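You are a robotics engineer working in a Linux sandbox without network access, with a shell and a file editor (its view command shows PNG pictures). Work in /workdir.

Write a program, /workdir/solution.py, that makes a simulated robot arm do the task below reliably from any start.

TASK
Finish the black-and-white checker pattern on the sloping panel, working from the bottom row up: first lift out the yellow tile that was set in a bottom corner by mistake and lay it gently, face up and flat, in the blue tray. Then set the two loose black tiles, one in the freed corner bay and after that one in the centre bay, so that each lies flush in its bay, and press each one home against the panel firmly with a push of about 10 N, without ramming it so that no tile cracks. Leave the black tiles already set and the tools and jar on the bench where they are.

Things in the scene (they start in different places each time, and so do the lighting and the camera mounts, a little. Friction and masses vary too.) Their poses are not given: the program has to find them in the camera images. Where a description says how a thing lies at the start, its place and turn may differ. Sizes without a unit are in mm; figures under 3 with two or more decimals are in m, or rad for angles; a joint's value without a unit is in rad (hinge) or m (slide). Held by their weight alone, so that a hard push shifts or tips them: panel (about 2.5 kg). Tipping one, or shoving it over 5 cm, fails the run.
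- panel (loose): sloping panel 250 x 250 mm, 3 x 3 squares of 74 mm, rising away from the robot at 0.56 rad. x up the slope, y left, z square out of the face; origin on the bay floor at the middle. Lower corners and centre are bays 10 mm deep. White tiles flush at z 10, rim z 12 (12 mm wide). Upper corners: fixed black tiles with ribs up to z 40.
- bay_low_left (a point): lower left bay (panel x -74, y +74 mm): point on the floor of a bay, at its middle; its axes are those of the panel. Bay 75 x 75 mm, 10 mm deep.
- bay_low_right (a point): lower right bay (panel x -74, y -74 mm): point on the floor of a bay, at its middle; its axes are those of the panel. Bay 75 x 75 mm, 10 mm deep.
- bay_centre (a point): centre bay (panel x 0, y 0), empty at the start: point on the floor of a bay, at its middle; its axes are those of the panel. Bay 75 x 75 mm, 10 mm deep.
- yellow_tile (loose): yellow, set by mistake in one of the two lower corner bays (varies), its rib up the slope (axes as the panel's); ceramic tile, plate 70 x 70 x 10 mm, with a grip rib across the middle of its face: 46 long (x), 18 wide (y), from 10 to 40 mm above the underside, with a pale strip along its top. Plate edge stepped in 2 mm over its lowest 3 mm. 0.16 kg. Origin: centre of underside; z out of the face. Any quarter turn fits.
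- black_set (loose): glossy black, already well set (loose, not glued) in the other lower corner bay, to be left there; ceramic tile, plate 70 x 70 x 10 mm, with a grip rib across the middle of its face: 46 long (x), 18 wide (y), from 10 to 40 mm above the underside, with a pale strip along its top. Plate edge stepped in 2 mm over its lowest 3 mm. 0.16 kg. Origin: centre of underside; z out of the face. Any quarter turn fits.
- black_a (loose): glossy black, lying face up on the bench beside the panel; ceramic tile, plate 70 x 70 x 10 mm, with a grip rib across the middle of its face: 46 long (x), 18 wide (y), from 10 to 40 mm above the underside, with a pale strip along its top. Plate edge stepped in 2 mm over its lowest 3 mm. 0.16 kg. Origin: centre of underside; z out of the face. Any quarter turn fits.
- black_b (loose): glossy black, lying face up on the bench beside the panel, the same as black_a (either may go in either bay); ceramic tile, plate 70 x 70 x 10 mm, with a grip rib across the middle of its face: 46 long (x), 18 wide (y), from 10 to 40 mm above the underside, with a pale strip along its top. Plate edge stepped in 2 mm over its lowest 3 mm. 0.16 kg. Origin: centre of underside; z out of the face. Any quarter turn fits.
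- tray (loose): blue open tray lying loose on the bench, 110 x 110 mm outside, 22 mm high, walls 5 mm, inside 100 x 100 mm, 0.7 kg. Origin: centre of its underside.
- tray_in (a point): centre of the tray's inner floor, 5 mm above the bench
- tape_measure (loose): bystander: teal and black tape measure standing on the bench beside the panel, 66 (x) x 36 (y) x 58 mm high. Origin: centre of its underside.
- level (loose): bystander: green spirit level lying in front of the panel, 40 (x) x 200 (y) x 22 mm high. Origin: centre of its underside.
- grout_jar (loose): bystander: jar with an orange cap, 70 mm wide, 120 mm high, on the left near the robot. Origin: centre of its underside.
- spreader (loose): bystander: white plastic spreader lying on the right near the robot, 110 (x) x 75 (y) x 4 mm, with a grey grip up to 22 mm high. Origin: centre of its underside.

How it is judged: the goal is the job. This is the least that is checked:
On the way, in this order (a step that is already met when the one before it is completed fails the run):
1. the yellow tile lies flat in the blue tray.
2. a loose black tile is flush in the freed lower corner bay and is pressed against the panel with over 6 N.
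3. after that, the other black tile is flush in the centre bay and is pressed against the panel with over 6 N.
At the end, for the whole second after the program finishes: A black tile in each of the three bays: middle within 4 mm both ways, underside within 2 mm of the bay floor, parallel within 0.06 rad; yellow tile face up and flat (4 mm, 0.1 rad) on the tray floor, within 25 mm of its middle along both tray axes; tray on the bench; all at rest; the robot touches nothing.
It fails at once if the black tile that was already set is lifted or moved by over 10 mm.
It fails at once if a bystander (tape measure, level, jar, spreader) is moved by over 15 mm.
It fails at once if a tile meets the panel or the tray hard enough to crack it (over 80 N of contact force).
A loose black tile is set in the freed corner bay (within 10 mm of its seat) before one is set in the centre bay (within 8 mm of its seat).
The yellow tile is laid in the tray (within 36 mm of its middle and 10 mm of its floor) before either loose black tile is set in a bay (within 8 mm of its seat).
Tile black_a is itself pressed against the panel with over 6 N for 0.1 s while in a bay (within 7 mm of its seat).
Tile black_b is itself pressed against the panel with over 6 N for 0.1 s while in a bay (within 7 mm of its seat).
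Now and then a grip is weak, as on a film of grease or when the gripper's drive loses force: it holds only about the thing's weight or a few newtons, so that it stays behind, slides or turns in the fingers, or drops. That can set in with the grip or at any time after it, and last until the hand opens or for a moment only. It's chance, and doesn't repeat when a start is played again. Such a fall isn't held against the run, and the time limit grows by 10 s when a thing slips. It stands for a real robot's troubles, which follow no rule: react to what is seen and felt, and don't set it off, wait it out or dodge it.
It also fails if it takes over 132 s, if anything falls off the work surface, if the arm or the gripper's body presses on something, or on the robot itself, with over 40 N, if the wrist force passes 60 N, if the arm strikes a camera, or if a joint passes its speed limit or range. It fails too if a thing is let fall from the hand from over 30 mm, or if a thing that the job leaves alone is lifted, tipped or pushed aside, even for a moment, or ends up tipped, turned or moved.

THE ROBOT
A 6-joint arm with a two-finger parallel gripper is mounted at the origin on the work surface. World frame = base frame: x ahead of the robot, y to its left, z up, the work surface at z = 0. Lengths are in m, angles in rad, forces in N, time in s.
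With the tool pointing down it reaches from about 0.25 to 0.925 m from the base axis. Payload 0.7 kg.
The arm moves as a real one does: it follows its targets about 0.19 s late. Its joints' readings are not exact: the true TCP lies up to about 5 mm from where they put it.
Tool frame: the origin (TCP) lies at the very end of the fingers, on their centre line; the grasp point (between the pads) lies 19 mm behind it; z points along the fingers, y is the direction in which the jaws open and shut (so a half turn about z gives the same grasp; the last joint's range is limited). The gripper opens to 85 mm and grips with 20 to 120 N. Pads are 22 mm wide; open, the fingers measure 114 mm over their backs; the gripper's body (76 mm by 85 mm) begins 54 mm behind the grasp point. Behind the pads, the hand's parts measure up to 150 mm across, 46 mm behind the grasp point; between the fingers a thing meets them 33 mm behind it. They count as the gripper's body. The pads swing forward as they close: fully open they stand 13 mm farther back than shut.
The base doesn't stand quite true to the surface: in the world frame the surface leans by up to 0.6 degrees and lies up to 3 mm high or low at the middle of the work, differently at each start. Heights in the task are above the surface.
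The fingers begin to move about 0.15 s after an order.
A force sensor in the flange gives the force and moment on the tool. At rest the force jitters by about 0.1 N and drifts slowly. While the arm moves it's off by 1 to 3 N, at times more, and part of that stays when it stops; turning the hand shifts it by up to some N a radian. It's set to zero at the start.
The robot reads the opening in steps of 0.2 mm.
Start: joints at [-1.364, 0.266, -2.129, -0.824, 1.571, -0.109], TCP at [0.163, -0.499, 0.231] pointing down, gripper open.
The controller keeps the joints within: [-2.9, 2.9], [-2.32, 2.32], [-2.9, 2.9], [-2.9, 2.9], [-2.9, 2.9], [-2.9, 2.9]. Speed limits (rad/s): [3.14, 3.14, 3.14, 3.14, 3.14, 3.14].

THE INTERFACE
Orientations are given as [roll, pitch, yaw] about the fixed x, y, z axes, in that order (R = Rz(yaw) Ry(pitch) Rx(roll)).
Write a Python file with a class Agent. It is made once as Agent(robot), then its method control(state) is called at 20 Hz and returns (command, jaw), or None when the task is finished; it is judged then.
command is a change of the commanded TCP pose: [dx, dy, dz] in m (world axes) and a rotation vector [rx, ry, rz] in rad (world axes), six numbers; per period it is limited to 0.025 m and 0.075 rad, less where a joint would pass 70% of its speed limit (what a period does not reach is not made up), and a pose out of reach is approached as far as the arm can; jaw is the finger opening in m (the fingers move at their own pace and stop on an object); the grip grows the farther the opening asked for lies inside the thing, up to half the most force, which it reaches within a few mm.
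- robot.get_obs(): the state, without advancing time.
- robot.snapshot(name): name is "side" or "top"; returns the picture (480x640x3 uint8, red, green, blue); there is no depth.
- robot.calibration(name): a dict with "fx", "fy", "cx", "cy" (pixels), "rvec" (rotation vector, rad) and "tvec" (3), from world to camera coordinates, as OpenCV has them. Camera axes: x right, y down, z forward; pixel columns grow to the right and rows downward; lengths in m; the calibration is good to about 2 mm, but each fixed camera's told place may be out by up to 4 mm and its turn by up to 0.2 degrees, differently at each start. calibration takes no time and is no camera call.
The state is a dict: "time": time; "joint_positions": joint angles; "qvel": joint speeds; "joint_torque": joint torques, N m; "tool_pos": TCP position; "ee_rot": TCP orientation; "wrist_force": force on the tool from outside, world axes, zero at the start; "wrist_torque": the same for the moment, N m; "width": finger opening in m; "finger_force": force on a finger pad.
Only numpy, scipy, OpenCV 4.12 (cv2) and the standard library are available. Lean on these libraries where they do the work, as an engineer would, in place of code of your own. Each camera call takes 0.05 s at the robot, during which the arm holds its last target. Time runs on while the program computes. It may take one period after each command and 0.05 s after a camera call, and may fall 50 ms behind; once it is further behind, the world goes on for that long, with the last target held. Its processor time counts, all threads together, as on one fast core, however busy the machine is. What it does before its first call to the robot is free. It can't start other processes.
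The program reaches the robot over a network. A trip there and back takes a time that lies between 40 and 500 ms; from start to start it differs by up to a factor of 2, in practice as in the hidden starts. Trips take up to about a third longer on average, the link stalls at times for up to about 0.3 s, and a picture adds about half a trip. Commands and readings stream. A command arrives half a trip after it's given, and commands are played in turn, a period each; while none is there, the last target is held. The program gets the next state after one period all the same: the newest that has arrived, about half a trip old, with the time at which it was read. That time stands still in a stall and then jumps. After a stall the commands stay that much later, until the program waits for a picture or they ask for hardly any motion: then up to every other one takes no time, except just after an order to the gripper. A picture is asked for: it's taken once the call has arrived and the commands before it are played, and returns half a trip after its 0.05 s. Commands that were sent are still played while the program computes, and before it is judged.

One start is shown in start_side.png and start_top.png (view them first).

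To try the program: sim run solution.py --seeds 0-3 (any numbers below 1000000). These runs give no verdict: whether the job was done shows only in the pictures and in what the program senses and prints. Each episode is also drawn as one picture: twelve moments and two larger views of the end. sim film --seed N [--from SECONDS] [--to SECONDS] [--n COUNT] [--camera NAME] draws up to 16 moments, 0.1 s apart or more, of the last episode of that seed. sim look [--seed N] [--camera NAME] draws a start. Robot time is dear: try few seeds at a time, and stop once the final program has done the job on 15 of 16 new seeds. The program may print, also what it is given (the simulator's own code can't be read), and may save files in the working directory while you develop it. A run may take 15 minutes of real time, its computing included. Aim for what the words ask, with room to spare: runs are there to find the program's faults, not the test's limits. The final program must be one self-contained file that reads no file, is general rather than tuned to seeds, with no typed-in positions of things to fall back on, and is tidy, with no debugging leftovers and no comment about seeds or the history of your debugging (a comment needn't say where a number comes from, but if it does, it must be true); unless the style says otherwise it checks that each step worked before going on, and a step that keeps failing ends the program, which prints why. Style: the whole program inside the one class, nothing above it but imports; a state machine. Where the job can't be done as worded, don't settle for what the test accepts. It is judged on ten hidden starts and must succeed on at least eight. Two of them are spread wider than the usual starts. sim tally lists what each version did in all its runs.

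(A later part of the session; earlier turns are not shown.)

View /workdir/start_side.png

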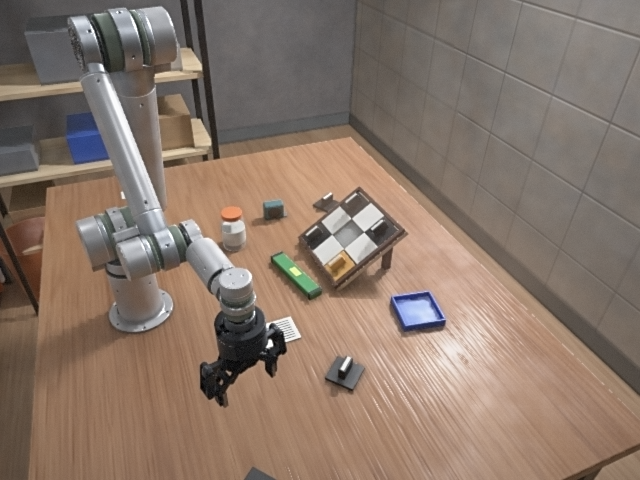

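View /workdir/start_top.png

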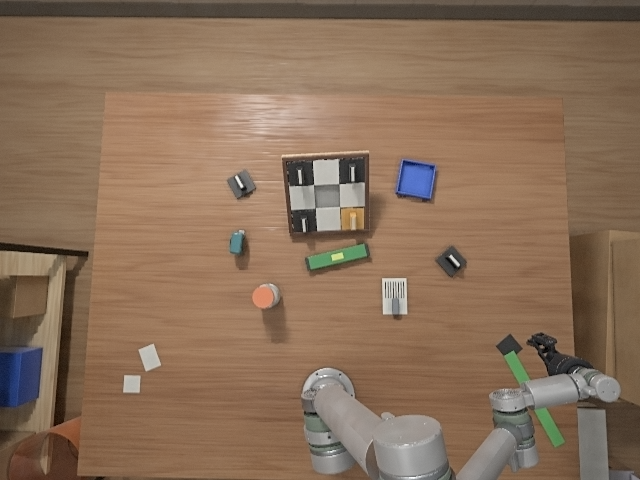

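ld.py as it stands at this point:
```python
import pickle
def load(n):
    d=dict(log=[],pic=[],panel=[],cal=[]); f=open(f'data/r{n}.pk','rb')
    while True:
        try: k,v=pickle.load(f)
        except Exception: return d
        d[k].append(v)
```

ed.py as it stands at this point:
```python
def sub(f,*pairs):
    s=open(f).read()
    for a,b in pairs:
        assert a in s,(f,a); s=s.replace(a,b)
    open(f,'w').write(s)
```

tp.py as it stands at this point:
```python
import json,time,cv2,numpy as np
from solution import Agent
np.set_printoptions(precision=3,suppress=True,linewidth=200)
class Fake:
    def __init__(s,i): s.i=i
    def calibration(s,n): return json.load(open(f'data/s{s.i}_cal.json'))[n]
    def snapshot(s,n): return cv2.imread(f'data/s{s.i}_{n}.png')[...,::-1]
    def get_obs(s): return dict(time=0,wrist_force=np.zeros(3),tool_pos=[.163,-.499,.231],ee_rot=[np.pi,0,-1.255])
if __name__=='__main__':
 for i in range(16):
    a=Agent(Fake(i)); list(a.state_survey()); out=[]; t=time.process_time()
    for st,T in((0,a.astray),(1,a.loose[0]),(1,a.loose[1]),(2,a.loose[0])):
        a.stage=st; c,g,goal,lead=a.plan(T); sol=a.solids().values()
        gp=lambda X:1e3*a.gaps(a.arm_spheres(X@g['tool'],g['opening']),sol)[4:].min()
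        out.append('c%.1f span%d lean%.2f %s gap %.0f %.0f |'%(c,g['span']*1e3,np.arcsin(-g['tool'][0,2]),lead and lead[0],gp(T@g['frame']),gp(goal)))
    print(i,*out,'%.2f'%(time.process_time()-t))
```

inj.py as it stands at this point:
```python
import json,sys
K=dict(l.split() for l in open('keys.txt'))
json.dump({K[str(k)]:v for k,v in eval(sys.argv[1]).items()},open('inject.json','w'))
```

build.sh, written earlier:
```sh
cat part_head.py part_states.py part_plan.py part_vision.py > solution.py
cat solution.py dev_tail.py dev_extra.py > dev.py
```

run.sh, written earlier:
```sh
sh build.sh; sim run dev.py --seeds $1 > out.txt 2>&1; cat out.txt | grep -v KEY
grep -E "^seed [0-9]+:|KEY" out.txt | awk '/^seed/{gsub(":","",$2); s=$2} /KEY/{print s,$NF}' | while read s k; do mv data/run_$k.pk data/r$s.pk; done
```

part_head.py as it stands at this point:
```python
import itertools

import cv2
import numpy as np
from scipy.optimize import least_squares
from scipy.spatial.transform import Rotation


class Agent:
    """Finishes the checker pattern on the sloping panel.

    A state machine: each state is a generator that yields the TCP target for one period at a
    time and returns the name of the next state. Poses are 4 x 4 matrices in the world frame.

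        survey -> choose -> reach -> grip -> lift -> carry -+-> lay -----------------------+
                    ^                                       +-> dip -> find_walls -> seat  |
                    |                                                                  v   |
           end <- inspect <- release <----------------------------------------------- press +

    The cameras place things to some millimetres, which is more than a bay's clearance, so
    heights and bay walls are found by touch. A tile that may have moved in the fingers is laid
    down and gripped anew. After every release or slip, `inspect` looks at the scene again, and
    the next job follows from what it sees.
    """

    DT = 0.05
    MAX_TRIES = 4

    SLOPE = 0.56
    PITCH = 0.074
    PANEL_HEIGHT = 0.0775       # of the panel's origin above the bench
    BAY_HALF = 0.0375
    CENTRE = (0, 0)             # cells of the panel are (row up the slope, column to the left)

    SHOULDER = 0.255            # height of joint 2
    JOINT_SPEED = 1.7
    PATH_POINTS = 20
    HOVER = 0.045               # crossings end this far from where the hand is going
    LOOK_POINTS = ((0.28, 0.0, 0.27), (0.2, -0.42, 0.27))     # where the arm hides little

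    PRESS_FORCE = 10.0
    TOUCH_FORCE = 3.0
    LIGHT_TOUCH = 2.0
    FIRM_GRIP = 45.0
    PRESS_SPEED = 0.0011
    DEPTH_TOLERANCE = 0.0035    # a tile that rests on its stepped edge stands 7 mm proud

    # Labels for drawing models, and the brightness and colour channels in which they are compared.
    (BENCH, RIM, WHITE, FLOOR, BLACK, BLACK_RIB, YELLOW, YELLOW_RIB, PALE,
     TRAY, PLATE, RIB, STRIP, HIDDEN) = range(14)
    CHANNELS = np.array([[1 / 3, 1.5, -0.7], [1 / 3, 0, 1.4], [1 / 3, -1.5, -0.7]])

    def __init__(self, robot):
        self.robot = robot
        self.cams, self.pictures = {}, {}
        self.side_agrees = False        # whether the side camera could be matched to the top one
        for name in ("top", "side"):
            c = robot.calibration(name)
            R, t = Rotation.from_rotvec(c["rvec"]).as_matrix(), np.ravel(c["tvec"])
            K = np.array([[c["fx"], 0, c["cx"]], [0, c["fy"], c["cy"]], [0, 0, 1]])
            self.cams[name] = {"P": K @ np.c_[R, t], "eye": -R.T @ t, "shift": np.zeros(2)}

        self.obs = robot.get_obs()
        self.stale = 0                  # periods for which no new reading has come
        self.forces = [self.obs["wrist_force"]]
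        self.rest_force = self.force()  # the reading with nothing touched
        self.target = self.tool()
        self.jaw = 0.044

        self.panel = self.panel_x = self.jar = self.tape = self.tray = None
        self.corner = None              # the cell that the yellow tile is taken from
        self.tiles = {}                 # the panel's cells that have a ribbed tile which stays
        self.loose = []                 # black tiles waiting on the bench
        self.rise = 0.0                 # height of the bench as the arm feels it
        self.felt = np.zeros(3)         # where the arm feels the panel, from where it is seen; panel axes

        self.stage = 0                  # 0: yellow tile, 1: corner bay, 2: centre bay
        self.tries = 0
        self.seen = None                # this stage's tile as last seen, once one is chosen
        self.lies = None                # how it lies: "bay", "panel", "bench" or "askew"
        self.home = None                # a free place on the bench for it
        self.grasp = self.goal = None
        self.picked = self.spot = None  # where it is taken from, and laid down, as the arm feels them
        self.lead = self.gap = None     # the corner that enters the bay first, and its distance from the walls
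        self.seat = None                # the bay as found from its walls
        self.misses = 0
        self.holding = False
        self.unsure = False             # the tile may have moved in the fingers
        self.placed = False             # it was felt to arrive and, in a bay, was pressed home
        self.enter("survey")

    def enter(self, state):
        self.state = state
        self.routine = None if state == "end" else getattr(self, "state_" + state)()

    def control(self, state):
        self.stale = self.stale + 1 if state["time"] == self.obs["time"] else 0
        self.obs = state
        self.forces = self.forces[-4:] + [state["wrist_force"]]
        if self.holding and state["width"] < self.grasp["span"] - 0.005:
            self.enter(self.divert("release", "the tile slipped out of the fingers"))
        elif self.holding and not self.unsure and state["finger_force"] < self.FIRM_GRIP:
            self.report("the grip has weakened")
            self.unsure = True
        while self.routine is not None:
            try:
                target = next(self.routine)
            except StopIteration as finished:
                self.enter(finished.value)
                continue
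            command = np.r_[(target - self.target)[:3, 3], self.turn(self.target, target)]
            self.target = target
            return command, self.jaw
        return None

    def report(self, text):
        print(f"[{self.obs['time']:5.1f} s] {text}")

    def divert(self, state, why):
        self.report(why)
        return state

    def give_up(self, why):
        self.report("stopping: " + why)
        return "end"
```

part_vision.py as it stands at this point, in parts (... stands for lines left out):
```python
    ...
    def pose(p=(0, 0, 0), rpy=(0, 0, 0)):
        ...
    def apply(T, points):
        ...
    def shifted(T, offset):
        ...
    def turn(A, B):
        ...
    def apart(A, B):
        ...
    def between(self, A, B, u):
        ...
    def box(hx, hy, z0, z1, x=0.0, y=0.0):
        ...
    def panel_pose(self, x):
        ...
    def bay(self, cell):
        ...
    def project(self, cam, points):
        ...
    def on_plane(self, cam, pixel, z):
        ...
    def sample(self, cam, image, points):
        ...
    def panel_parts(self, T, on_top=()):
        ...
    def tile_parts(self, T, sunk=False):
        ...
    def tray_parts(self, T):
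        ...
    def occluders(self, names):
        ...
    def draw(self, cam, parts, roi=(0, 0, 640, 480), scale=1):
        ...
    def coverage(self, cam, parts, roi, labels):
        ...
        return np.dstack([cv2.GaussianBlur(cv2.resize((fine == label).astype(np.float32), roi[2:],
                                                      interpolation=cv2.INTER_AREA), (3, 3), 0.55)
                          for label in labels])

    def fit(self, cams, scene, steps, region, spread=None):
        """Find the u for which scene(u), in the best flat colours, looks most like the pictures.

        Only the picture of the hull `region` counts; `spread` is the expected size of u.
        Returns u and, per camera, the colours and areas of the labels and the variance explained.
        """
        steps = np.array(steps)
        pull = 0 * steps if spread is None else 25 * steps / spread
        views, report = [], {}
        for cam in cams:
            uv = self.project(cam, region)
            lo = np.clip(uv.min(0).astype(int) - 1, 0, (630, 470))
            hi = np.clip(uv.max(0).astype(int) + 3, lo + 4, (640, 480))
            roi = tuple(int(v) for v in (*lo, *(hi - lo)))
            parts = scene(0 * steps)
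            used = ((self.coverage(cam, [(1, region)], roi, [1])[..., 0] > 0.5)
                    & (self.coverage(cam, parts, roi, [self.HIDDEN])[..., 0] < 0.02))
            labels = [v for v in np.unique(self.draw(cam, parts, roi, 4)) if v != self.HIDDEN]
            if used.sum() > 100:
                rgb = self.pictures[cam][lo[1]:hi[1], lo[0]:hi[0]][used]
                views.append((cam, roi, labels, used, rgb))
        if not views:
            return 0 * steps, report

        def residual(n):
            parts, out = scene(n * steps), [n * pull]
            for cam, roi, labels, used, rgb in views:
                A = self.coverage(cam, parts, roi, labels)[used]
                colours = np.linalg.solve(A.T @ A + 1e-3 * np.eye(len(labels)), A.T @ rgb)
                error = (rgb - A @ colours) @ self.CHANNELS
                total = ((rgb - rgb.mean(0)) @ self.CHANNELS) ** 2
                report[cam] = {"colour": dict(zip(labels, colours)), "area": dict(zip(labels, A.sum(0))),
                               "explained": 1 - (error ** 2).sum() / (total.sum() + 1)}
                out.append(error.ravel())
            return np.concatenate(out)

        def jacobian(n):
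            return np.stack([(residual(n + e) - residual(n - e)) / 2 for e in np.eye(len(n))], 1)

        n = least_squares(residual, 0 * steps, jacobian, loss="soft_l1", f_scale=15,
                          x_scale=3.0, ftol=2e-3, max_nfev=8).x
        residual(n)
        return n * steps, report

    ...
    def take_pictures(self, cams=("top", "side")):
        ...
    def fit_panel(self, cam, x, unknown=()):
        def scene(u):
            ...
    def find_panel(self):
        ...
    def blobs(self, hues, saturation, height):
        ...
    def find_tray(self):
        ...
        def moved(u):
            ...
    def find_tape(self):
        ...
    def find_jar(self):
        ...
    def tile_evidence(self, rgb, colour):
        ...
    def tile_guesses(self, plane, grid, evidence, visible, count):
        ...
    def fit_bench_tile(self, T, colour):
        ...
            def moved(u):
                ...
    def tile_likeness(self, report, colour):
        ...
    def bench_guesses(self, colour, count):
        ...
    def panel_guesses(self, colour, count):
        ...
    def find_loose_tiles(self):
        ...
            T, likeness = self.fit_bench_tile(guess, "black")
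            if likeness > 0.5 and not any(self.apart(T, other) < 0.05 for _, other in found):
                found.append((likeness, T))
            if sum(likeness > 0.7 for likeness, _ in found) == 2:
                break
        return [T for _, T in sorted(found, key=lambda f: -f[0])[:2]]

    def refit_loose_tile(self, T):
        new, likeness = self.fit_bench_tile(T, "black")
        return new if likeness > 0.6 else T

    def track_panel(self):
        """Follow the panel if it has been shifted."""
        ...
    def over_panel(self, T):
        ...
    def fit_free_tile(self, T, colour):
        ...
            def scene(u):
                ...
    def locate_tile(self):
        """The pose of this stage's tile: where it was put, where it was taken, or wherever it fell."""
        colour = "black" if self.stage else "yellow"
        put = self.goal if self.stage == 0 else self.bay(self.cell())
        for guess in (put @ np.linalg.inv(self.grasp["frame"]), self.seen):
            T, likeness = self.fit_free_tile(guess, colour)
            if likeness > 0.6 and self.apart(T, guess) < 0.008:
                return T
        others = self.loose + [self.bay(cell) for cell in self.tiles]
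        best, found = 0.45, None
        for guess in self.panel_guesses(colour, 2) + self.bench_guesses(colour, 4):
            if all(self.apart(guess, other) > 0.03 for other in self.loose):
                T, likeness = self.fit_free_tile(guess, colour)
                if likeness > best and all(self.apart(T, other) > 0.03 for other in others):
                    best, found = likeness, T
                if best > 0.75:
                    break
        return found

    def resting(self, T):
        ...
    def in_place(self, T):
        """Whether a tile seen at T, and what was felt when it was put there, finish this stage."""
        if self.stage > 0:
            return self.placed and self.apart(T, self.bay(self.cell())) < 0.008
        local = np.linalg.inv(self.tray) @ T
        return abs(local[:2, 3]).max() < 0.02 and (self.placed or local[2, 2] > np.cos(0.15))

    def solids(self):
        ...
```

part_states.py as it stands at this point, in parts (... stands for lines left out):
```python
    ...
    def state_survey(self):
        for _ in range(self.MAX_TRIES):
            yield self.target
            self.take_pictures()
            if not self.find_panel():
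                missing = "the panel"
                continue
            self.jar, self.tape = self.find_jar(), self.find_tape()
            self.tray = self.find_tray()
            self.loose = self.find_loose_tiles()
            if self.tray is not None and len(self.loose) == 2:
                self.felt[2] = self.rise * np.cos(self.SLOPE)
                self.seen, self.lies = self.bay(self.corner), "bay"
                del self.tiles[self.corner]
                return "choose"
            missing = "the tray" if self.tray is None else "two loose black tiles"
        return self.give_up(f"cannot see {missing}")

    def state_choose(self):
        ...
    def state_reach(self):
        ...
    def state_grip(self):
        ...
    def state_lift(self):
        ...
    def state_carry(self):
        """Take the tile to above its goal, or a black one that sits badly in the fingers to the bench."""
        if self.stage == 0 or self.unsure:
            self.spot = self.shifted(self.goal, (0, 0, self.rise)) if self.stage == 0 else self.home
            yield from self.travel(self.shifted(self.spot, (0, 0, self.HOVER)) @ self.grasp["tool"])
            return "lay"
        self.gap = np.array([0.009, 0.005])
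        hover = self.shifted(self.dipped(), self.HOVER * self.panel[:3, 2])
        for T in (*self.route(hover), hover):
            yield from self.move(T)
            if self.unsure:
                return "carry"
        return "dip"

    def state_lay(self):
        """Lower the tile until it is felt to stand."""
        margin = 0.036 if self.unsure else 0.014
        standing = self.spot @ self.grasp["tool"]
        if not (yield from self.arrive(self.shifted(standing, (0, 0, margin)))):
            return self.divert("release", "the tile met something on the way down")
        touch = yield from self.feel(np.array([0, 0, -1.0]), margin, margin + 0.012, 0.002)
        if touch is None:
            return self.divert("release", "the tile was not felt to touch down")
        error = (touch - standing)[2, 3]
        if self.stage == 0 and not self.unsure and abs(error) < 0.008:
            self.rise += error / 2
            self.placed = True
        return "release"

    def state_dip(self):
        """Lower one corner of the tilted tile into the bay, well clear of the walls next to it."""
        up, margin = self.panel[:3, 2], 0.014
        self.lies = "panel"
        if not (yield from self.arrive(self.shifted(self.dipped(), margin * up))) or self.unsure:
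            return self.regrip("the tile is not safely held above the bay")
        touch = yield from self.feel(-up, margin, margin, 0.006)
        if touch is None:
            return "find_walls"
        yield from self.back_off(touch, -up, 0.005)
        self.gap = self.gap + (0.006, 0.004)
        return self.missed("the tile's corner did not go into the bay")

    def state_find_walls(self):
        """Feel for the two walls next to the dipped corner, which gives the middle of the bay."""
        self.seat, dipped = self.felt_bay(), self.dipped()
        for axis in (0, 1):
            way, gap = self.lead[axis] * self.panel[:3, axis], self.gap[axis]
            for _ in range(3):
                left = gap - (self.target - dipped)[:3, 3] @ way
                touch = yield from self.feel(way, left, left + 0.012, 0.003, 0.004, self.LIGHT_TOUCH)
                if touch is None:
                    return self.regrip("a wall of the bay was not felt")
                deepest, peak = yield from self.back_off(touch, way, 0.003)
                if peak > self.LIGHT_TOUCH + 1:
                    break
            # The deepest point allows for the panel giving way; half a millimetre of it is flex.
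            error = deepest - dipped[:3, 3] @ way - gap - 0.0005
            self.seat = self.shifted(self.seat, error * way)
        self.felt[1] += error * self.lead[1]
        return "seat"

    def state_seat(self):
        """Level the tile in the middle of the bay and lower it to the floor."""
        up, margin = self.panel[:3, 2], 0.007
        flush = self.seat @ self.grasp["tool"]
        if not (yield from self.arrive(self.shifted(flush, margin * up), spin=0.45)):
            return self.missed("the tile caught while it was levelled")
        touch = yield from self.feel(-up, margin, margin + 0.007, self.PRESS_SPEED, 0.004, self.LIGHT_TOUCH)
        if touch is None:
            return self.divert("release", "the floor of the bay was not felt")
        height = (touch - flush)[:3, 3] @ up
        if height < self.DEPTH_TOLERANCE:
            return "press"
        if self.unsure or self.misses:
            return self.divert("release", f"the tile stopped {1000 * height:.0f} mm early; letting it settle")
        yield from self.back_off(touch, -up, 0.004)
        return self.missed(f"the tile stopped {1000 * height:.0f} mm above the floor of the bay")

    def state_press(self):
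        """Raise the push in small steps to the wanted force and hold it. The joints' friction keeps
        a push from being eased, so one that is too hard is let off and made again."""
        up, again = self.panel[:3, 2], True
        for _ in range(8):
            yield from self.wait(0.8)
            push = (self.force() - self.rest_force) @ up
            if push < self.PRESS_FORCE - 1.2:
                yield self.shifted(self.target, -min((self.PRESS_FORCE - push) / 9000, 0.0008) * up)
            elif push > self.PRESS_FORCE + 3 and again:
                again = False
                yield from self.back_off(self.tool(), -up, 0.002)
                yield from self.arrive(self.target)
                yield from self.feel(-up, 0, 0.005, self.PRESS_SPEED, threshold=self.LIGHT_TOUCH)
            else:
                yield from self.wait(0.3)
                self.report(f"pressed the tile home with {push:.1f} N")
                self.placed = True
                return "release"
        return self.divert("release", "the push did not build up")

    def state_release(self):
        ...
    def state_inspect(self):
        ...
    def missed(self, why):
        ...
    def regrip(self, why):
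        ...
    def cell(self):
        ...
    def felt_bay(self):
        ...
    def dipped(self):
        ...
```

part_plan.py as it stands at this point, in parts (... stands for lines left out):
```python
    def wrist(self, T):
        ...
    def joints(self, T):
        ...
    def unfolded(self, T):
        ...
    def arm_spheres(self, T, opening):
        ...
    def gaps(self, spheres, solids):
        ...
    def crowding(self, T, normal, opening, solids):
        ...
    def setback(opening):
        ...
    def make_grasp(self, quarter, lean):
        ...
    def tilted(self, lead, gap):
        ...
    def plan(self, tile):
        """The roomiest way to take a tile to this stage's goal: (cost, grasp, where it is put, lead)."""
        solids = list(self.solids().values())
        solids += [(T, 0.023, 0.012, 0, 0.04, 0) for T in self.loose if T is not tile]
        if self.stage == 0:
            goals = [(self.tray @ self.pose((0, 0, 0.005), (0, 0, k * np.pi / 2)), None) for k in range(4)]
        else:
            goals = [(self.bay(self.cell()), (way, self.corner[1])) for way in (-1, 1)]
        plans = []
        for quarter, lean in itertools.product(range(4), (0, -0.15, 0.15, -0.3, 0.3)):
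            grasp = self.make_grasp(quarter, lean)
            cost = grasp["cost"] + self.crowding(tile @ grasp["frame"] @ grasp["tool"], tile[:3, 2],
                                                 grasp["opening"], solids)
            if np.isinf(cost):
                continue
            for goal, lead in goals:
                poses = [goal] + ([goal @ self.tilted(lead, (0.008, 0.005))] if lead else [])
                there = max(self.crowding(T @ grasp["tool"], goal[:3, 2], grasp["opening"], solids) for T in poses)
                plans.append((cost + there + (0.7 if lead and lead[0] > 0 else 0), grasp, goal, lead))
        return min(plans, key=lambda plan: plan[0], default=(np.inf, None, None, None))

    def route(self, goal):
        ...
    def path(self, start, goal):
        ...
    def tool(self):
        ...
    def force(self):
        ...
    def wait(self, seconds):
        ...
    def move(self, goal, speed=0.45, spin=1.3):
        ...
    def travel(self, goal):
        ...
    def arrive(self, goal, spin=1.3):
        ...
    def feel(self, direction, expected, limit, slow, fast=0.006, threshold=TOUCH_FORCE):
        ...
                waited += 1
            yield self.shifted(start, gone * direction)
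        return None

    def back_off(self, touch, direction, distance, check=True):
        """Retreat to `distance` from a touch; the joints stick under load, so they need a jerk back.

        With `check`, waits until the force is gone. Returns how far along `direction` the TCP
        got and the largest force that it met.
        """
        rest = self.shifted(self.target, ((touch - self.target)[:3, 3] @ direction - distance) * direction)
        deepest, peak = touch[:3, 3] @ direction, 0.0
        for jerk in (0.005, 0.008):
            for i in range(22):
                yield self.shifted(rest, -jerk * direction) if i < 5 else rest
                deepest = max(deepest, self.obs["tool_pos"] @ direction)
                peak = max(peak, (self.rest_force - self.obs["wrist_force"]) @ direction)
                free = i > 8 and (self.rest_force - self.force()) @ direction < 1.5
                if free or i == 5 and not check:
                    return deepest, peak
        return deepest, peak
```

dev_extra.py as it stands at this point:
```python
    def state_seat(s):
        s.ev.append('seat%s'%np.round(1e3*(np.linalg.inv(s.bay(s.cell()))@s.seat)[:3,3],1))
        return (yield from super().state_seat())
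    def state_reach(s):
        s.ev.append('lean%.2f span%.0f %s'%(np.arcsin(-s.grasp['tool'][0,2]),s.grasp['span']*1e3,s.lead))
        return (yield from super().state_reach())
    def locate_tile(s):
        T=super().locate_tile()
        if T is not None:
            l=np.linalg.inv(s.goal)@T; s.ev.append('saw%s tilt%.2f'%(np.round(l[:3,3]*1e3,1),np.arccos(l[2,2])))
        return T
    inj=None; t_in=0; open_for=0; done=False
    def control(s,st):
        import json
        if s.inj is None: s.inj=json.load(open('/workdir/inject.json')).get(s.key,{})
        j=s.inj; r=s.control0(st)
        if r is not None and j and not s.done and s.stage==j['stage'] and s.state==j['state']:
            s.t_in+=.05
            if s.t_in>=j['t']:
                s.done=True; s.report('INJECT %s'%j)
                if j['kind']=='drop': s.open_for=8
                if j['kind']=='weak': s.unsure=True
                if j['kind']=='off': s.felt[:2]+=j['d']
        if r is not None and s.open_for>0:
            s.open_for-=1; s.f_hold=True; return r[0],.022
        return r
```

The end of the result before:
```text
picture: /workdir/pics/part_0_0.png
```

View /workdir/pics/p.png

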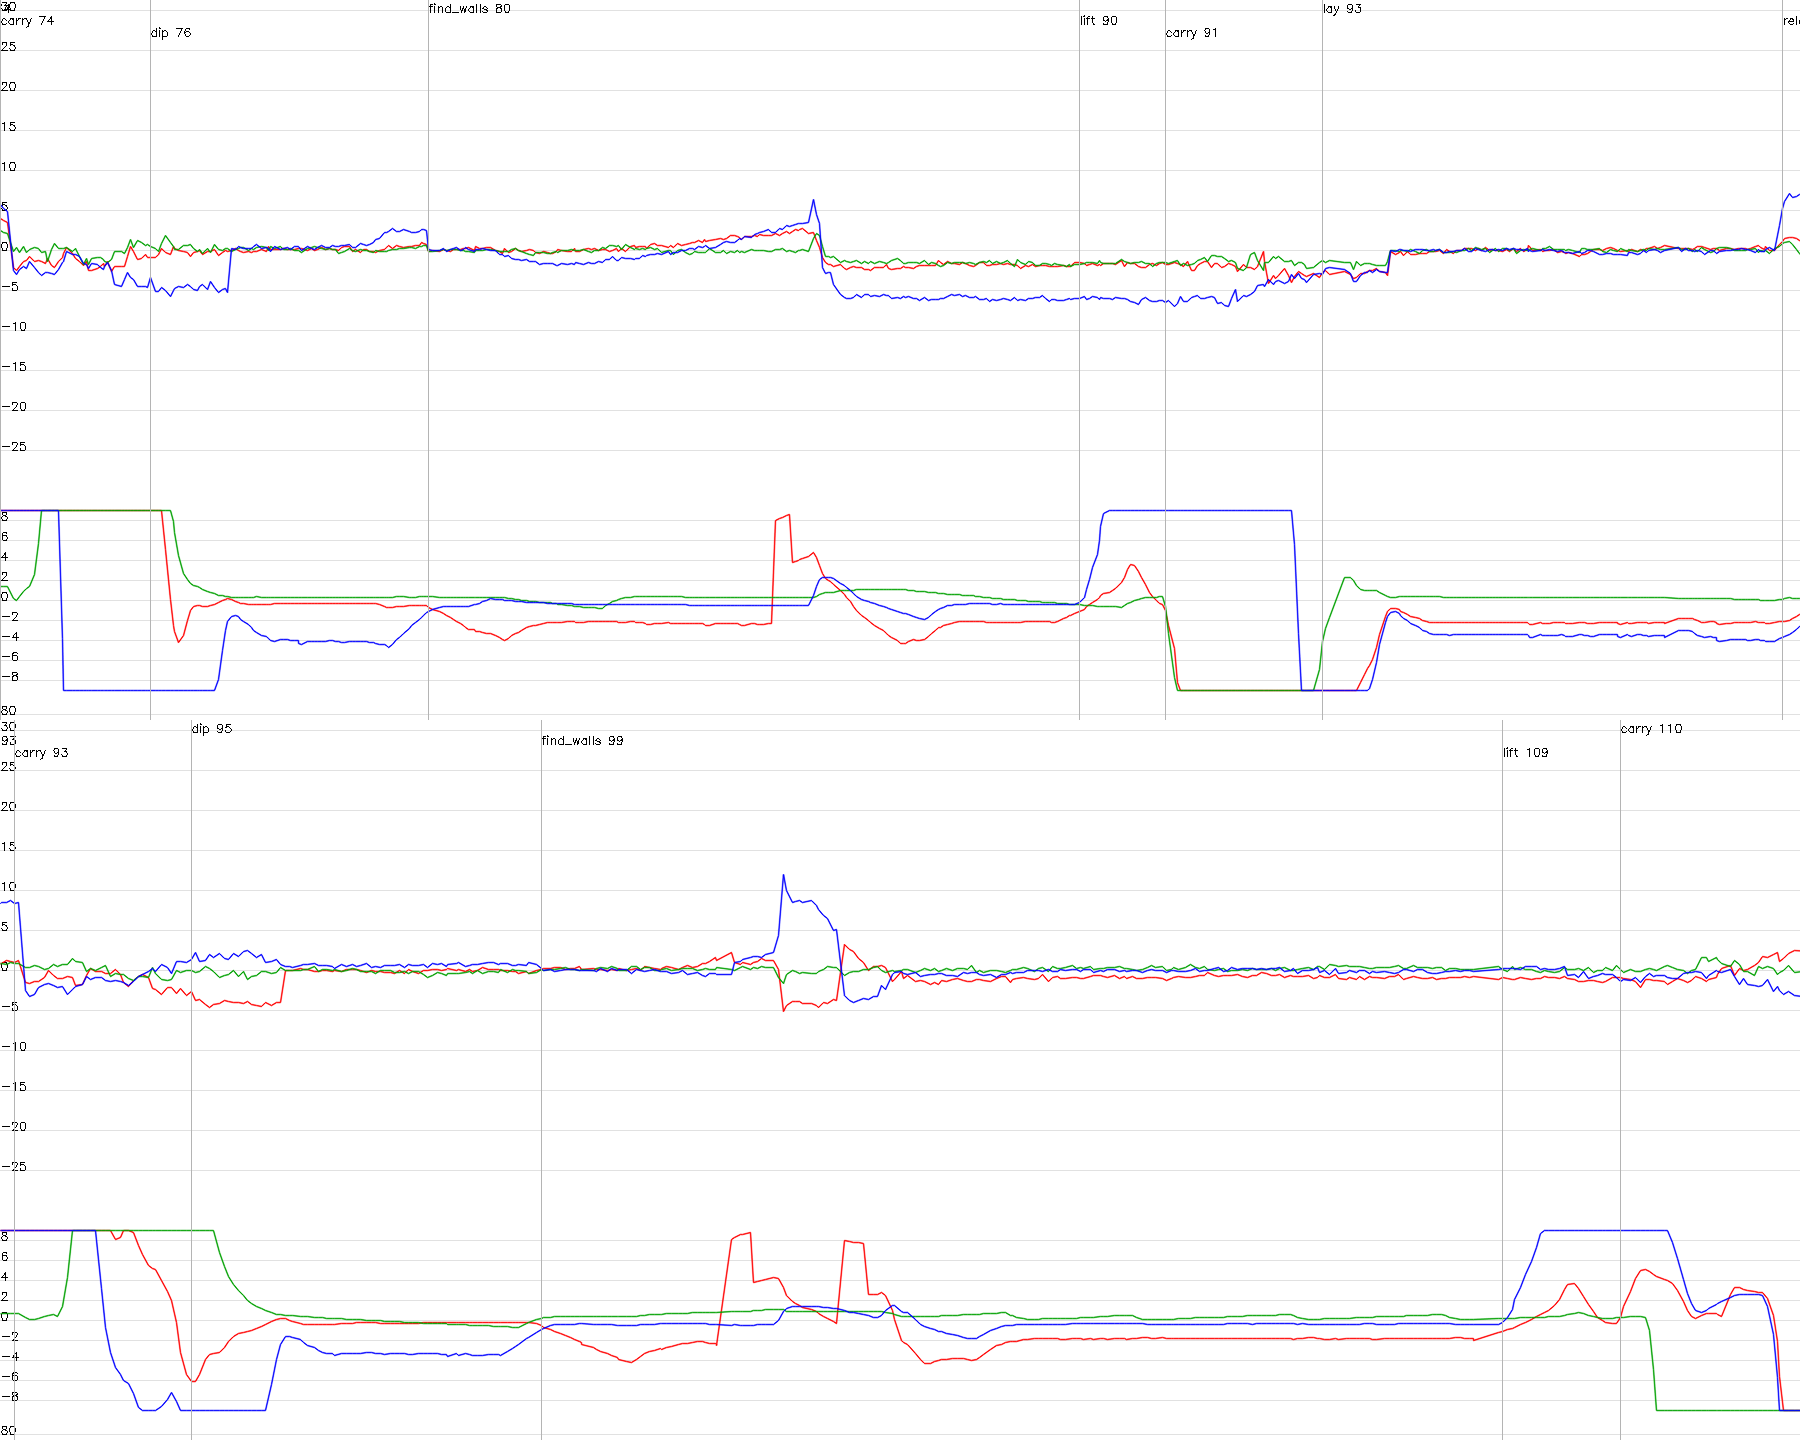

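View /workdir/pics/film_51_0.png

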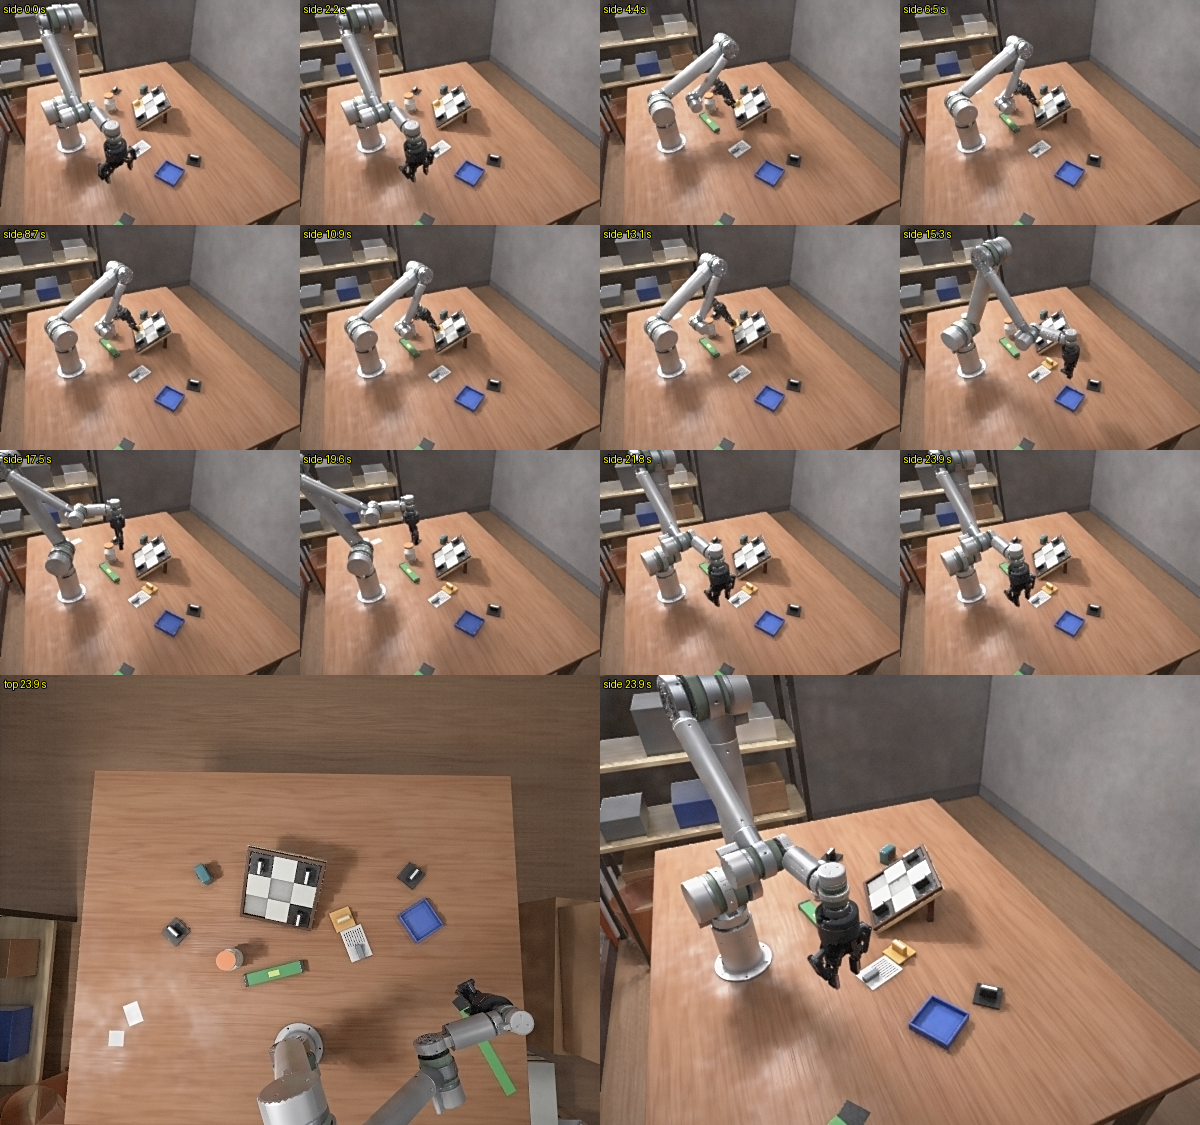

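```bash
cd /workdir; python3 - <<'E'
from ld import load
for n,t0,t1 in((6,73,100),(4,92,122),(4,27,49)):
    L=[l for l in load(n)['log'] if t0<l[1]['time']<t1]
    print(n,*['%s%.0f:%.1f/%.1f'%(l[0][:2],l[1]['time'],l[1]['finger_force'],l[1]['width']*1e3) for l in L[::14]])
E
sim film --seed 4 --from 93 --to 109 --n 6 --camera side; sim film --seed 6 --from 74 --to 89 --n 6 --camera side; python3 -c "
import cv2
for f in ('part_4_0','part_6_0'): print(cv2.imread('pics/'+f+'.png').shape)"; ls -t pics | head -3
```

```text
6 gr73:0.0/43.9 li74:59.3/16.7 ca74:58.6/16.7 ca75:58.6/16.7 ca76:58.6/16.7 di77:58.6/16.7 di77:58.7/16.7 di78:58.7/16.7 di79:58.7/16.7 di79:58.7/16.7 di80:58.4/16.7 fi81:58.4/16.7 fi81:58.4/16.7 fi82:58.5/16.7 fi83:58.5/16.7 fi84:58.6/16.7 fi84:58.7/16.7 fi85:58.9/16.7 fi86:59.1/16.7 fi86:62.5/16.7 fi87:62.5/16.7 fi88:62.5/16.7 fi88:62.5/16.7 fi89:62.5/16.7 li90:62.5/16.7 li91:62.5/16.7 ca91:62.5/16.7 ca92:62.4/16.7 ca93:62.4/16.7 la93:62.4/16.7 la94:62.4/16.7 la95:62.4/16.7 la95:62.4/16.7 la96:62.4/16.7 la97:62.4/16.7 la98:62.4/16.7 la98:62.4/16.7 la99:62.4/16.7 la100:62.4/16.7
4 gr92:4.4/43.9 li93:58.5/16.7 ca93:58.6/16.7 ca94:58.6/16.7 ca95:58.6/16.7 di96:58.6/16.7 di96:58.6/16.7 di97:58.6/16.7 di98:58.6/16.7 di98:58.6/16.7 fi99:58.6/16.7 fi100:58.6/16.7 fi100:58.6/16.7 fi101:58.9/16.7 fi102:59.7/16.7 fi103:58.7/16.7 fi103:58.7/16.7 fi104:58.8/16.7 fi105:58.8/16.7 fi105:58.8/16.7 fi106:58.8/16.7 fi107:58.8/16.7 fi107:58.8/16.7 fi108:58.8/16.7 li109:58.8/16.7 li110:58.8/16.7 ca110:58.8/16.7 ca111:58.7/16.7 ca112:58.7/16.7 ca112:58.7/16.7 la113:58.7/16.7 la114:58.7/16.7 la114:58.7/16.7 la115:58.7/16.7 la116:58.7/16.7 la117:58.7/16.7 la117:58.7/16.7 la118:58.7/16.7 la119:58.7/16.7 la119:58.7/16.7 la120:58.7/16.7 la121:58.7/16.7 re121:59.8/16.7
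4 re27:0.0/43.9 gr28:0.0/43.9 li28:58.9/16.7 ca29:58.5/16.7 ca30:58.5/16.7 di31:58.6/16.7 di31:58.6/16.7 di32:58.6/16.7 di33:58.6/16.7 di33:58.6/16.7 di34:58.6/16.7 fi35:58.6/16.7 fi35:58.6/16.7 fi36:58.6/16.7 fi37:59.1/16.7 fi38:58.8/16.7 fi38:58.8/16.7 fi39:58.8/16.7 fi40:58.8/16.7 fi40:58.8/16.7 se41:58.9/16.7 se42:58.9/16.7 se42:58.9/16.7 se43:58.9/16.7 se44:58.9/16.7 se45:58.9/16.7 se45:58.9/16.7 se46:58.9/16.7 pr47:60.0/16.7 pr47:60.1/16.7 pr48:60.1/16.7 pr49:60.2/16.7
picture: /workdir/pics/part_1_4.png
picture: /workdir/pics/part_2_6.png
part_2_6.png
part_1_4.png
part_0_0.png
[ WARN:0@0.006] global loadsave.cpp:275 findDecoder imread_('pics/part_4_0.png'): can't open/read file: check file path/integrity
Traceback (most recent call last):
  File "<string>", line 3, in <module>
    for f in ('part_4_0','part_6_0'): print(cv2.imread('pics/'+f+'.png').shape)
                                            ^^^^^^^^^^^^^^^^^^^^^^^^^^^^^^^^^^
AttributeError: 'NoneType' object has no attribute 'shape'
```

View /workdir/pics/part_1_4.png

View /workdir/pics/part_2_6.png

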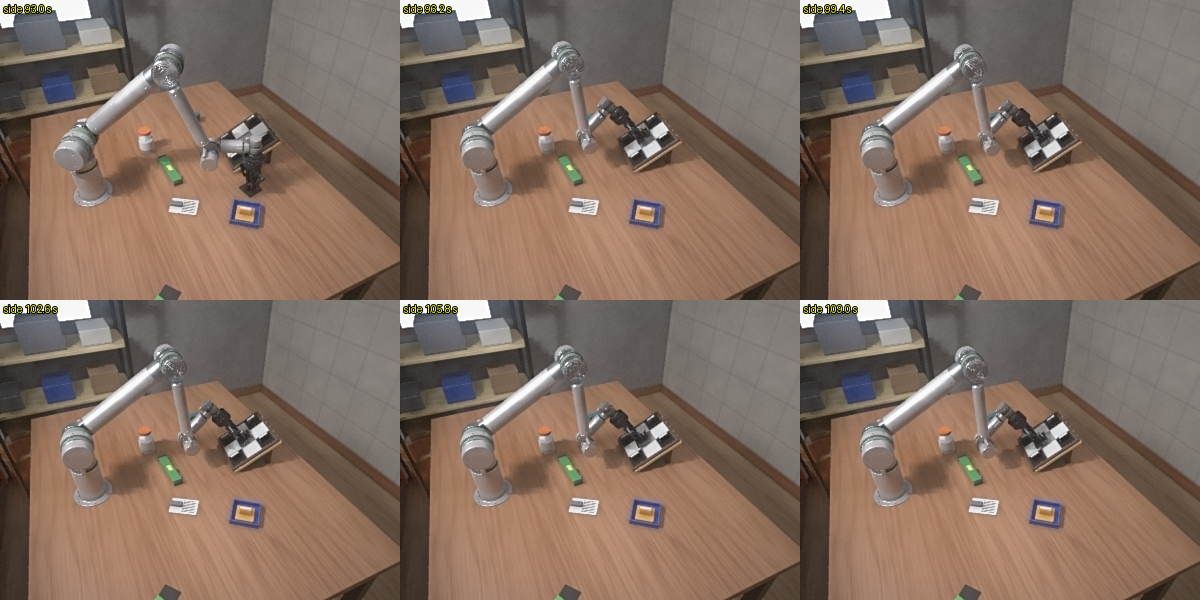

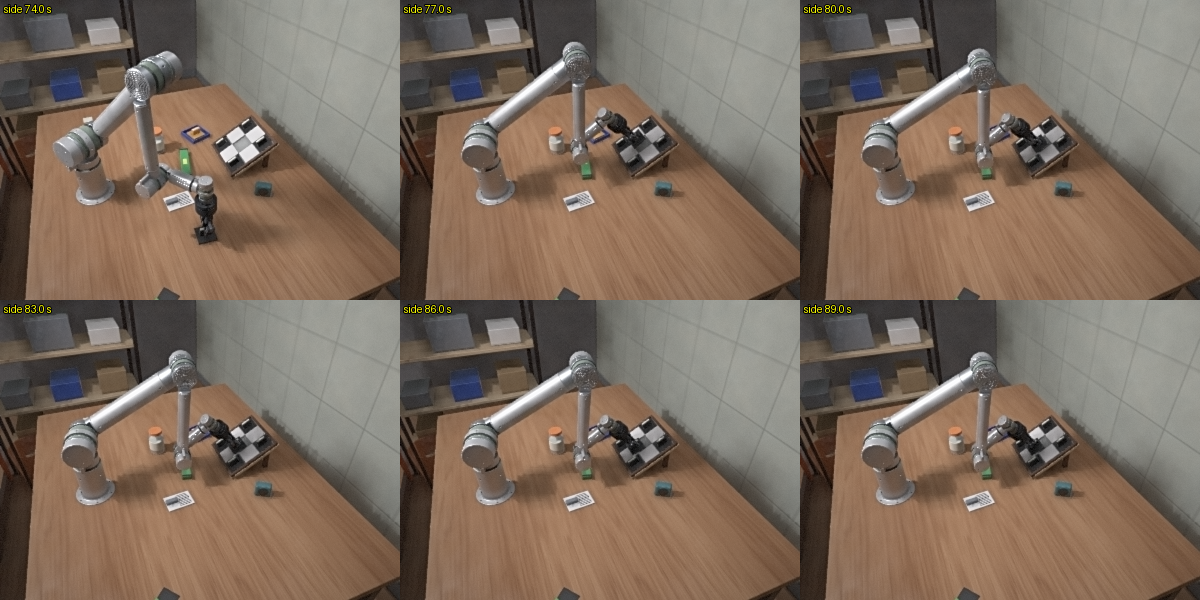

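```bash
cd /workdir; python3 - <<'E'
from ed import sub
sub('part_head.py',("        self.side_agrees =","        self.backdrop = {}              # the first pictures, with the loose tiles painted out\n        self.side_agrees ="))
sub('part_vision.py',
 ('''                views.append((cam, roi, labels, used, rgb))''','''                behind = self.backdrop[cam][lo[1]:hi[1], lo[0]:hi[0]][used] if self.backdrop else None
                views.append((cam, roi, labels, used, rgb, behind))'''),
 ('''            for cam, roi, labels, used, rgb in views:
                A = self.coverage(cam, parts, roi, labels)[used]
                colours = np.linalg.solve(A.T @ A + 1e-3 * np.eye(len(labels)), A.T @ rgb)''','''            for cam, roi, labels, used, rgb, behind in views:
                A = self.coverage(cam, parts, roi, labels)[used].astype(float)
                if behind is not None and labels[0] == self.BENCH:
                    A = np.c_[A, A[:, :1] * behind / 255]
                colours = np.linalg.solve(A.T @ A + 1e-3 * np.eye(A.shape[1]), A.T @ rgb)'''),
 ('''        Only the picture of the hull `region` counts; `spread` is the expected size of u.
''','''        Only the picture of the hull `region` counts; `spread` is the expected size of u. Where the
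        scene shows the bench, the backdrop stands in for whatever lies there.
'''),
 ('''    def refit_loose_tile''','''    def keep_backdrop(self):
        tiles = [(1, self.apply(T, self.box(0.04, 0.04, 0, 0.04))) for T in self.loose]
        self.backdrop = {cam: cv2.inpaint(picture.astype(np.uint8), self.draw(cam, tiles), 3, cv2.INPAINT_TELEA)
                         for cam, picture in self.pictures.items()}

    def refit_loose_tile'''),
 ("self.apart(T, guess) < 0.008","self.apart(T, guess) < 0.01"),("self.bay(self.cell())) < 0.008","self.bay(self.cell())) < 0.01"))
s=open('part_states.py').read()
a=s.index("            for _ in range(3):\n                left"); b=s.index('        return "seat"')
s=s[:a]+'''            touch = yield from self.feel(way, gap, gap + (0.011, 0.008)[axis], 0.003, 0.004, self.LIGHT_TOUCH)
            if touch is None:
                return self.regrip("a wall of the bay was not felt")
            deepest = yield from self.back_off(touch, way, 0.003)
            # The deepest point allows for the panel giving way; half a millimetre of it is flex.
            self.seat = self.shifted(self.seat, (deepest - dipped[:3, 3] @ way - gap - 0.0005) * way)
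'''+s[b:]
open('part_states.py','w').write(s)
sub('part_states.py',("                self.felt[2] = self.rise","                self.keep_backdrop()\n                self.felt[2] = self.rise"),
 ('''        if height < self.DEPTH_TOLERANCE:
''','''        if height < self.DEPTH_TOLERANCE:
            if not self.unsure:
                self.felt[1] = (self.seat - self.bay(self.cell()))[:3, 3] @ self.panel[:3, 1]
'''),
 ("np.array([0.009, 0.005])","np.array([0.01, 0.005])"),
 ("self.feel(-up, margin, margin, 0.006)","self.feel(-up, margin, margin, 0.006, threshold=self.LIGHT_TOUCH)"),
 ("self.gap + (0.006, 0.004)","self.gap + (0.005, 0.003)"),
 ("/ 9000, 0.0008)","/ 7000, 0.0008)"),("margin = 0.036 if","margin = 0.03 if"))
sub('part_plan.py',('''Returns how far along `direction` the TCP
        got and the largest force that it met.''','''Returns how far along `direction` the TCP got.'''),
 ("deepest, peak = touch[:3, 3] @ direction, 0.0","deepest = touch[:3, 3] @ direction"),
 ('''                peak = max(peak, (self.rest_force - self.obs["wrist_force"]) @ direction)\n''',''),("return deepest, peak","return deepest"),("(0.008, 0.005)","(0.01, 0.005)"))
sub('dev_extra.py',("s.open_for=8","s.open_for=16"),("r[0],.022","r[0],.044"),("s.felt[:2]+=j['d']","s.gap=s.gap+j['d']"))
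E
sh build.sh; python3 - <<'E'
from tp import *
from ld import load
P=load(0)['pic']; a=Agent(Fake(0))
for p in P[1:]:
    a.__dict__.update(p['vars']); a.pictures={c:v.astype(np.float32) for c,v in P[0]['pics'].items()}; a.keep_backdrop()
    a.pictures={c:v.astype(np.float32) for c,v in p['pics'].items()}
    print([g[:2,3] for g in a.bench_guesses('yellow',4)],[a.fit_free_tile(g,'yellow')[1] for g in a.bench_guesses('yellow',4)])
    T=a.locate_tile(); print(T, T is not None and a.resting(T))
E
```

```text
[array([ 0.42 , -0.144])] [np.float64(0.8831064427678279)]
[[-0.381 -0.925 -0.006  0.421]
 [ 0.925 -0.381 -0.019 -0.142]
 [ 0.015 -0.013  1.     0.001]
 [ 0.     0.     0.     1.   ]] (array([[-0.381, -0.925,  0.   ,  0.421],
       [ 0.925, -0.381,  0.   , -0.143],
       [ 0.   ,  0.   ,  1.   ,  0.   ],
       [ 0.   ,  0.   ,  0.   ,  1.   ]]), 'bench')
[array([ 0.42 , -0.144])] [np.float64(0.8810862723224019)]
[[-0.384 -0.923 -0.004  0.421]
 [ 0.923 -0.384 -0.019 -0.142]
 [ 0.016 -0.011  1.     0.001]
 [ 0.     0.     0.     1.   ]] (array([[-0.384, -0.923,  0.   ,  0.421],
       [ 0.923, -0.384,  0.   , -0.143],
       [ 0.   ,  0.   ,  1.   ,  0.   ],
       [ 0.   ,  0.   ,  0.   ,  1.   ]]), 'bench')
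```

```bash
cd /workdir; cat >> dev_extra.py <<'E'
    def make_grasp(s,q,lean):
        g=super().make_grasp(q,lean)
        if s.inj and s.inj.get('endon') and s.stage==2 and q%2==0: g['cost']+=5
        return g
E
python3 inj.py "{3:dict(stage=1,state='carry',t=1.0,kind='drop'),8:dict(stage=2,state='dip',t=.05,kind='drop'),12:dict(stage=0,state='carry',t=.1,kind='drop'),15:dict(stage=1,state='carry',t=1.2,kind='weak',endon=1)}"; sh run.sh 3,8,12,15 | cut -c1-250
```

```text
seed 3: ran (121.83 s, 2.22 s of it while the program computed)
  peaks (forces smoothed over 0.04 s; joint_speed as a share of its limit): {'wrist_N': 17.43, 'joint_speed': 0.53}
  printed:
        survey@0
        choose@0 reach@2 lean-0.00 span18 None (+1.2) grip@9 lift@12 carry@13 lay@15 (+0.9) release@21 inspect@21 saw[-3.8 -4.8  0.2] tilt0.03
    [ 23.6 s] the yellow tile is in the tray
        choose@24 reach@24 lean-0.00 span18 (-1, -1) (+3.3) grip@31 lift@32 carry@32
    [ 33.0 s] INJECT {'stage': 1, 'state': 'carry', 't': 1.0, 'kind': 'drop'}
    [ 33.5 s] the grip has weakened
        carry@34
    [ 34.6 s] the tile slipped out of the fingers
        release@35 inspect@35 saw[-70.8 -89.8  -2.6] tilt0.58
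    [ 37.7 s] the tile is not done; it lies: bench
        choose@38 reach@38 lean-0.00 span18 (-1, -1) (+0.7) grip@44 lift@45
    [ 45.4 s] the grip has weakened
        carry@46 lay@47 (+1.3) release@55 inspect@56 saw[-72.4 -95.1  -0.7] tilt0.58
    [ 58.5 s] the tile is not done; it lies: bench
        choose@58 reach@59 lean-0.00 span18 (-1, -1) (+0.4) grip@65 lift@66 carry@66 dip@67 (-) find_walls@72 (-2.6) (+0.3) seat@78 seat[ 2.6  4.6 -1.2] (-0.7) press@83
    [ 84.2 s] pressed the tile home with 9.8 N
        release@84 inspect@85 saw[-1.7 -1.4 -1.5] tilt0.02
    [ 87.6 s] the corner tile is set
        choose@88 reach@88 lean-0.00 span18 (-1, -1) (-2.7) grip@93 lift@94 carry@94 dip@97 (-) find_walls@101 (+6.6) (+0.5) seat@111 seat[-6.6  4.3 -1.2] (-1.3) press@115
    [117.1 s] pressed the tile home with 10.8 N
        release@117 inspect@118 saw[ 0.2  0.9 -3.2] tilt0.11
    [120.3 s] the centre tile is set
        end@120
seed 8: ran (116.67 s, 2.17 s of it while the program computed)
  peaks (forces smoothed over 0.04 s; joint_speed as a share of its limit): {'wrist_N': 14.39, 'joint_speed': 0.53}
  printed:
        survey@0
        choose@0 reach@2 lean-0.00 span18 None (-0.3) grip@9 lift@11 carry@12 lay@14 (-1.0) release@19 inspect@20 saw[ 8.3 -7.8 -8.9] tilt0.08
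    [ 22.5 s] the yellow tile is in the tray
        choose@23 reach@23 lean0.15 span18 (-1, 1) (+1.0) grip@29 lift@30
    [ 30.2 s] the grip has weakened
        carry@30
    [ 30.9 s] the tile slipped out of the fingers
        release@31 inspect@32 saw[-107.7  307.7   22.9] tilt0.57
    [ 34.2 s] the tile is not done; it lies: bench
        choose@34 reach@35 lean0.15 span18 (-1, 1) (+0.5) grip@41 lift@42 carry@42 dip@44 (-) find_walls@48 (+0.6) (-0.8) seat@55 seat[-0.6  6.  -0.3] (+0.7) press@61
    [ 62.5 s] pressed the tile home with 9.0 N
        release@62 inspect@63 saw[-2.7  4.4 -1.2] tilt0.11
    [ 65.7 s] the corner tile is set
        choose@66 reach@66 lean-0.00 span18 (-1, 1) (-0.2) grip@72 lift@73 carry@73 dip@76
    [ 76.3 s] INJECT {'stage': 2, 'state': 'dip', 't': 0.05, 'kind': 'drop'}
    [ 76.8 s] the grip has weakened
    [ 77.5 s] the tile is not safely held above the bay
        lift@78
    [ 77.8 s] the tile slipped out of the fingers
        release@78 inspect@79 saw[-146.     0.8   17.5] tilt0.09
    [ 81.6 s] the tile is not done; it lies: askew
        choose@82 reach@82 lean-0.00 span18 (-1, 1) (-0.5) grip@93 lift@94 carry@94 dip@95 (-) find_walls@99 (-2.1) (+1.2) seat@106 seat[ 1.8  7.2 -0.3] (-2.8) press@109
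    [112.1 s] pressed the tile home with 10.5 N
        release@112 inspect@113 saw[-0.4 -0.2  1.2] tilt0.02
    [115.1 s] the centre tile is set
        end@115
seed 12: ran (103.2 s, 1.4 s of it while the program computed)
  peaks (forces smoothed over 0.04 s; joint_speed as a share of its limit): {'wrist_N': 26.42, 'joint_speed': 0.52}
  printed:
        survey@0
        choose@0 reach@1 lean0.15 span18 None (-0.2) grip@9 lift@12 carry@13
    [ 12.9 s] INJECT {'stage': 0, 'state': 'carry', 't': 0.1, 'kind': 'drop'}
    [ 13.4 s] the grip has weakened
    [ 14.4 s] the tile slipped out of the fingers
        release@14 inspect@15 saw[-237.  -111.6   10.6] tilt0.70
    [ 18.0 s] the tile is not done; it lies: panel
        choose@18 reach@19 lean0.30 span18 None (-4.5) grip@27 lift@30 carry@31 lay@34 (+0.8) release@39 inspect@40 saw[ 1.6 -1.2  5.2] tilt0.06
    [ 42.9 s] the yellow tile is in the tray
        choose@43 reach@43 lean0.30 span18 (-1, 1) (+1.6) grip@49 lift@50 carry@51 dip@52 (-) find_walls@56 (-3.4) (-2.3) seat@61 seat[ 3.6 -2.3  0.5] (-0.2) press@67
    [ 67.8 s] pressed the tile home with 9.6 N
        release@68 inspect@69 saw[-1.   1.2  0.5] tilt0.03
    [ 70.6 s] the corner tile is set
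        choose@71 reach@71 lean-0.00 span18 (-1, 1) (-3.5) grip@76 lift@77 carry@78 dip@81 (-) find_walls@84 (-0.0) (+0.9) seat@92 seat[ 0.1 -1.7  0.5] (-1.8) press@96
    [ 98.6 s] pressed the tile home with 12.8 N
        release@99 inspect@100 saw[-1.3  0.   0.2] tilt0.03
    [101.7 s] the centre tile is set
        end@102
seed 15: ran (122.17 s, 1.51 s of it while the program computed)
  peaks (forces smoothed over 0.04 s; joint_speed as a share of its limit): {'wrist_N': 17.03, 'joint_speed': 0.52}
  printed:
        survey@0
        choose@0 reach@2 lean0.15 span18 None (-0.8) grip@9 lift@12 carry@14 lay@15 (-0.3) release@20 inspect@21 saw[-0.1  0.4 -6.9] tilt0.02
    [ 23.9 s] the yellow tile is in the tray
        choose@24 reach@24 lean0.15 span18 (-1, 1) (+6.0) grip@32 lift@33 carry@34
    [ 34.8 s] INJECT {'stage': 1, 'state': 'carry', 't': 1.2, 'kind': 'weak', 'endon': 1}
        carry@36 lay@39 (-0.1) release@47 inspect@48 saw[  69.2 -560.8  -94.1] tilt0.59
    [ 50.8 s] the tile is not done; it lies: bench
        choose@51 reach@51 lean0.15 span18 (-1, 1) (+3.0) grip@59 lift@59 carry@60 dip@63 (-) find_walls@67 (-1.0) (+2.0) seat@75 seat[1.  2.6 0.3] (+0.2) press@80
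    [ 84.0 s] pressed the tile home with 9.7 N
        release@84 inspect@85 saw[-0.   0.6  0.2] tilt0.01
    [ 87.2 s] the corner tile is set
        choose@87 reach@87 lean-0.00 span46 (-1, 1) (+0.5) grip@95 lift@95 carry@96 dip@98 (-) find_walls@102 (-2.0) (+1.6) seat@110 seat[2.  4.  0.3] (-0.6) press@115
    [117.4 s] pressed the tile home with 10.2 N
        release@117 inspect@118 saw[ 0.1 -0.9 -0.6] tilt0.07
    [120.6 s] the centre tile is set
        end@121
seed 3 drawn, picture: /workdir/pics/film_55_3.png
seed 8 drawn, picture: /workdir/pics/film_55_8.png
seed 12 drawn, picture: /workdir/pics/film_55_12.png
seed 15 drawn, picture: /workdir/pics/film_55_15.png
4 run
```

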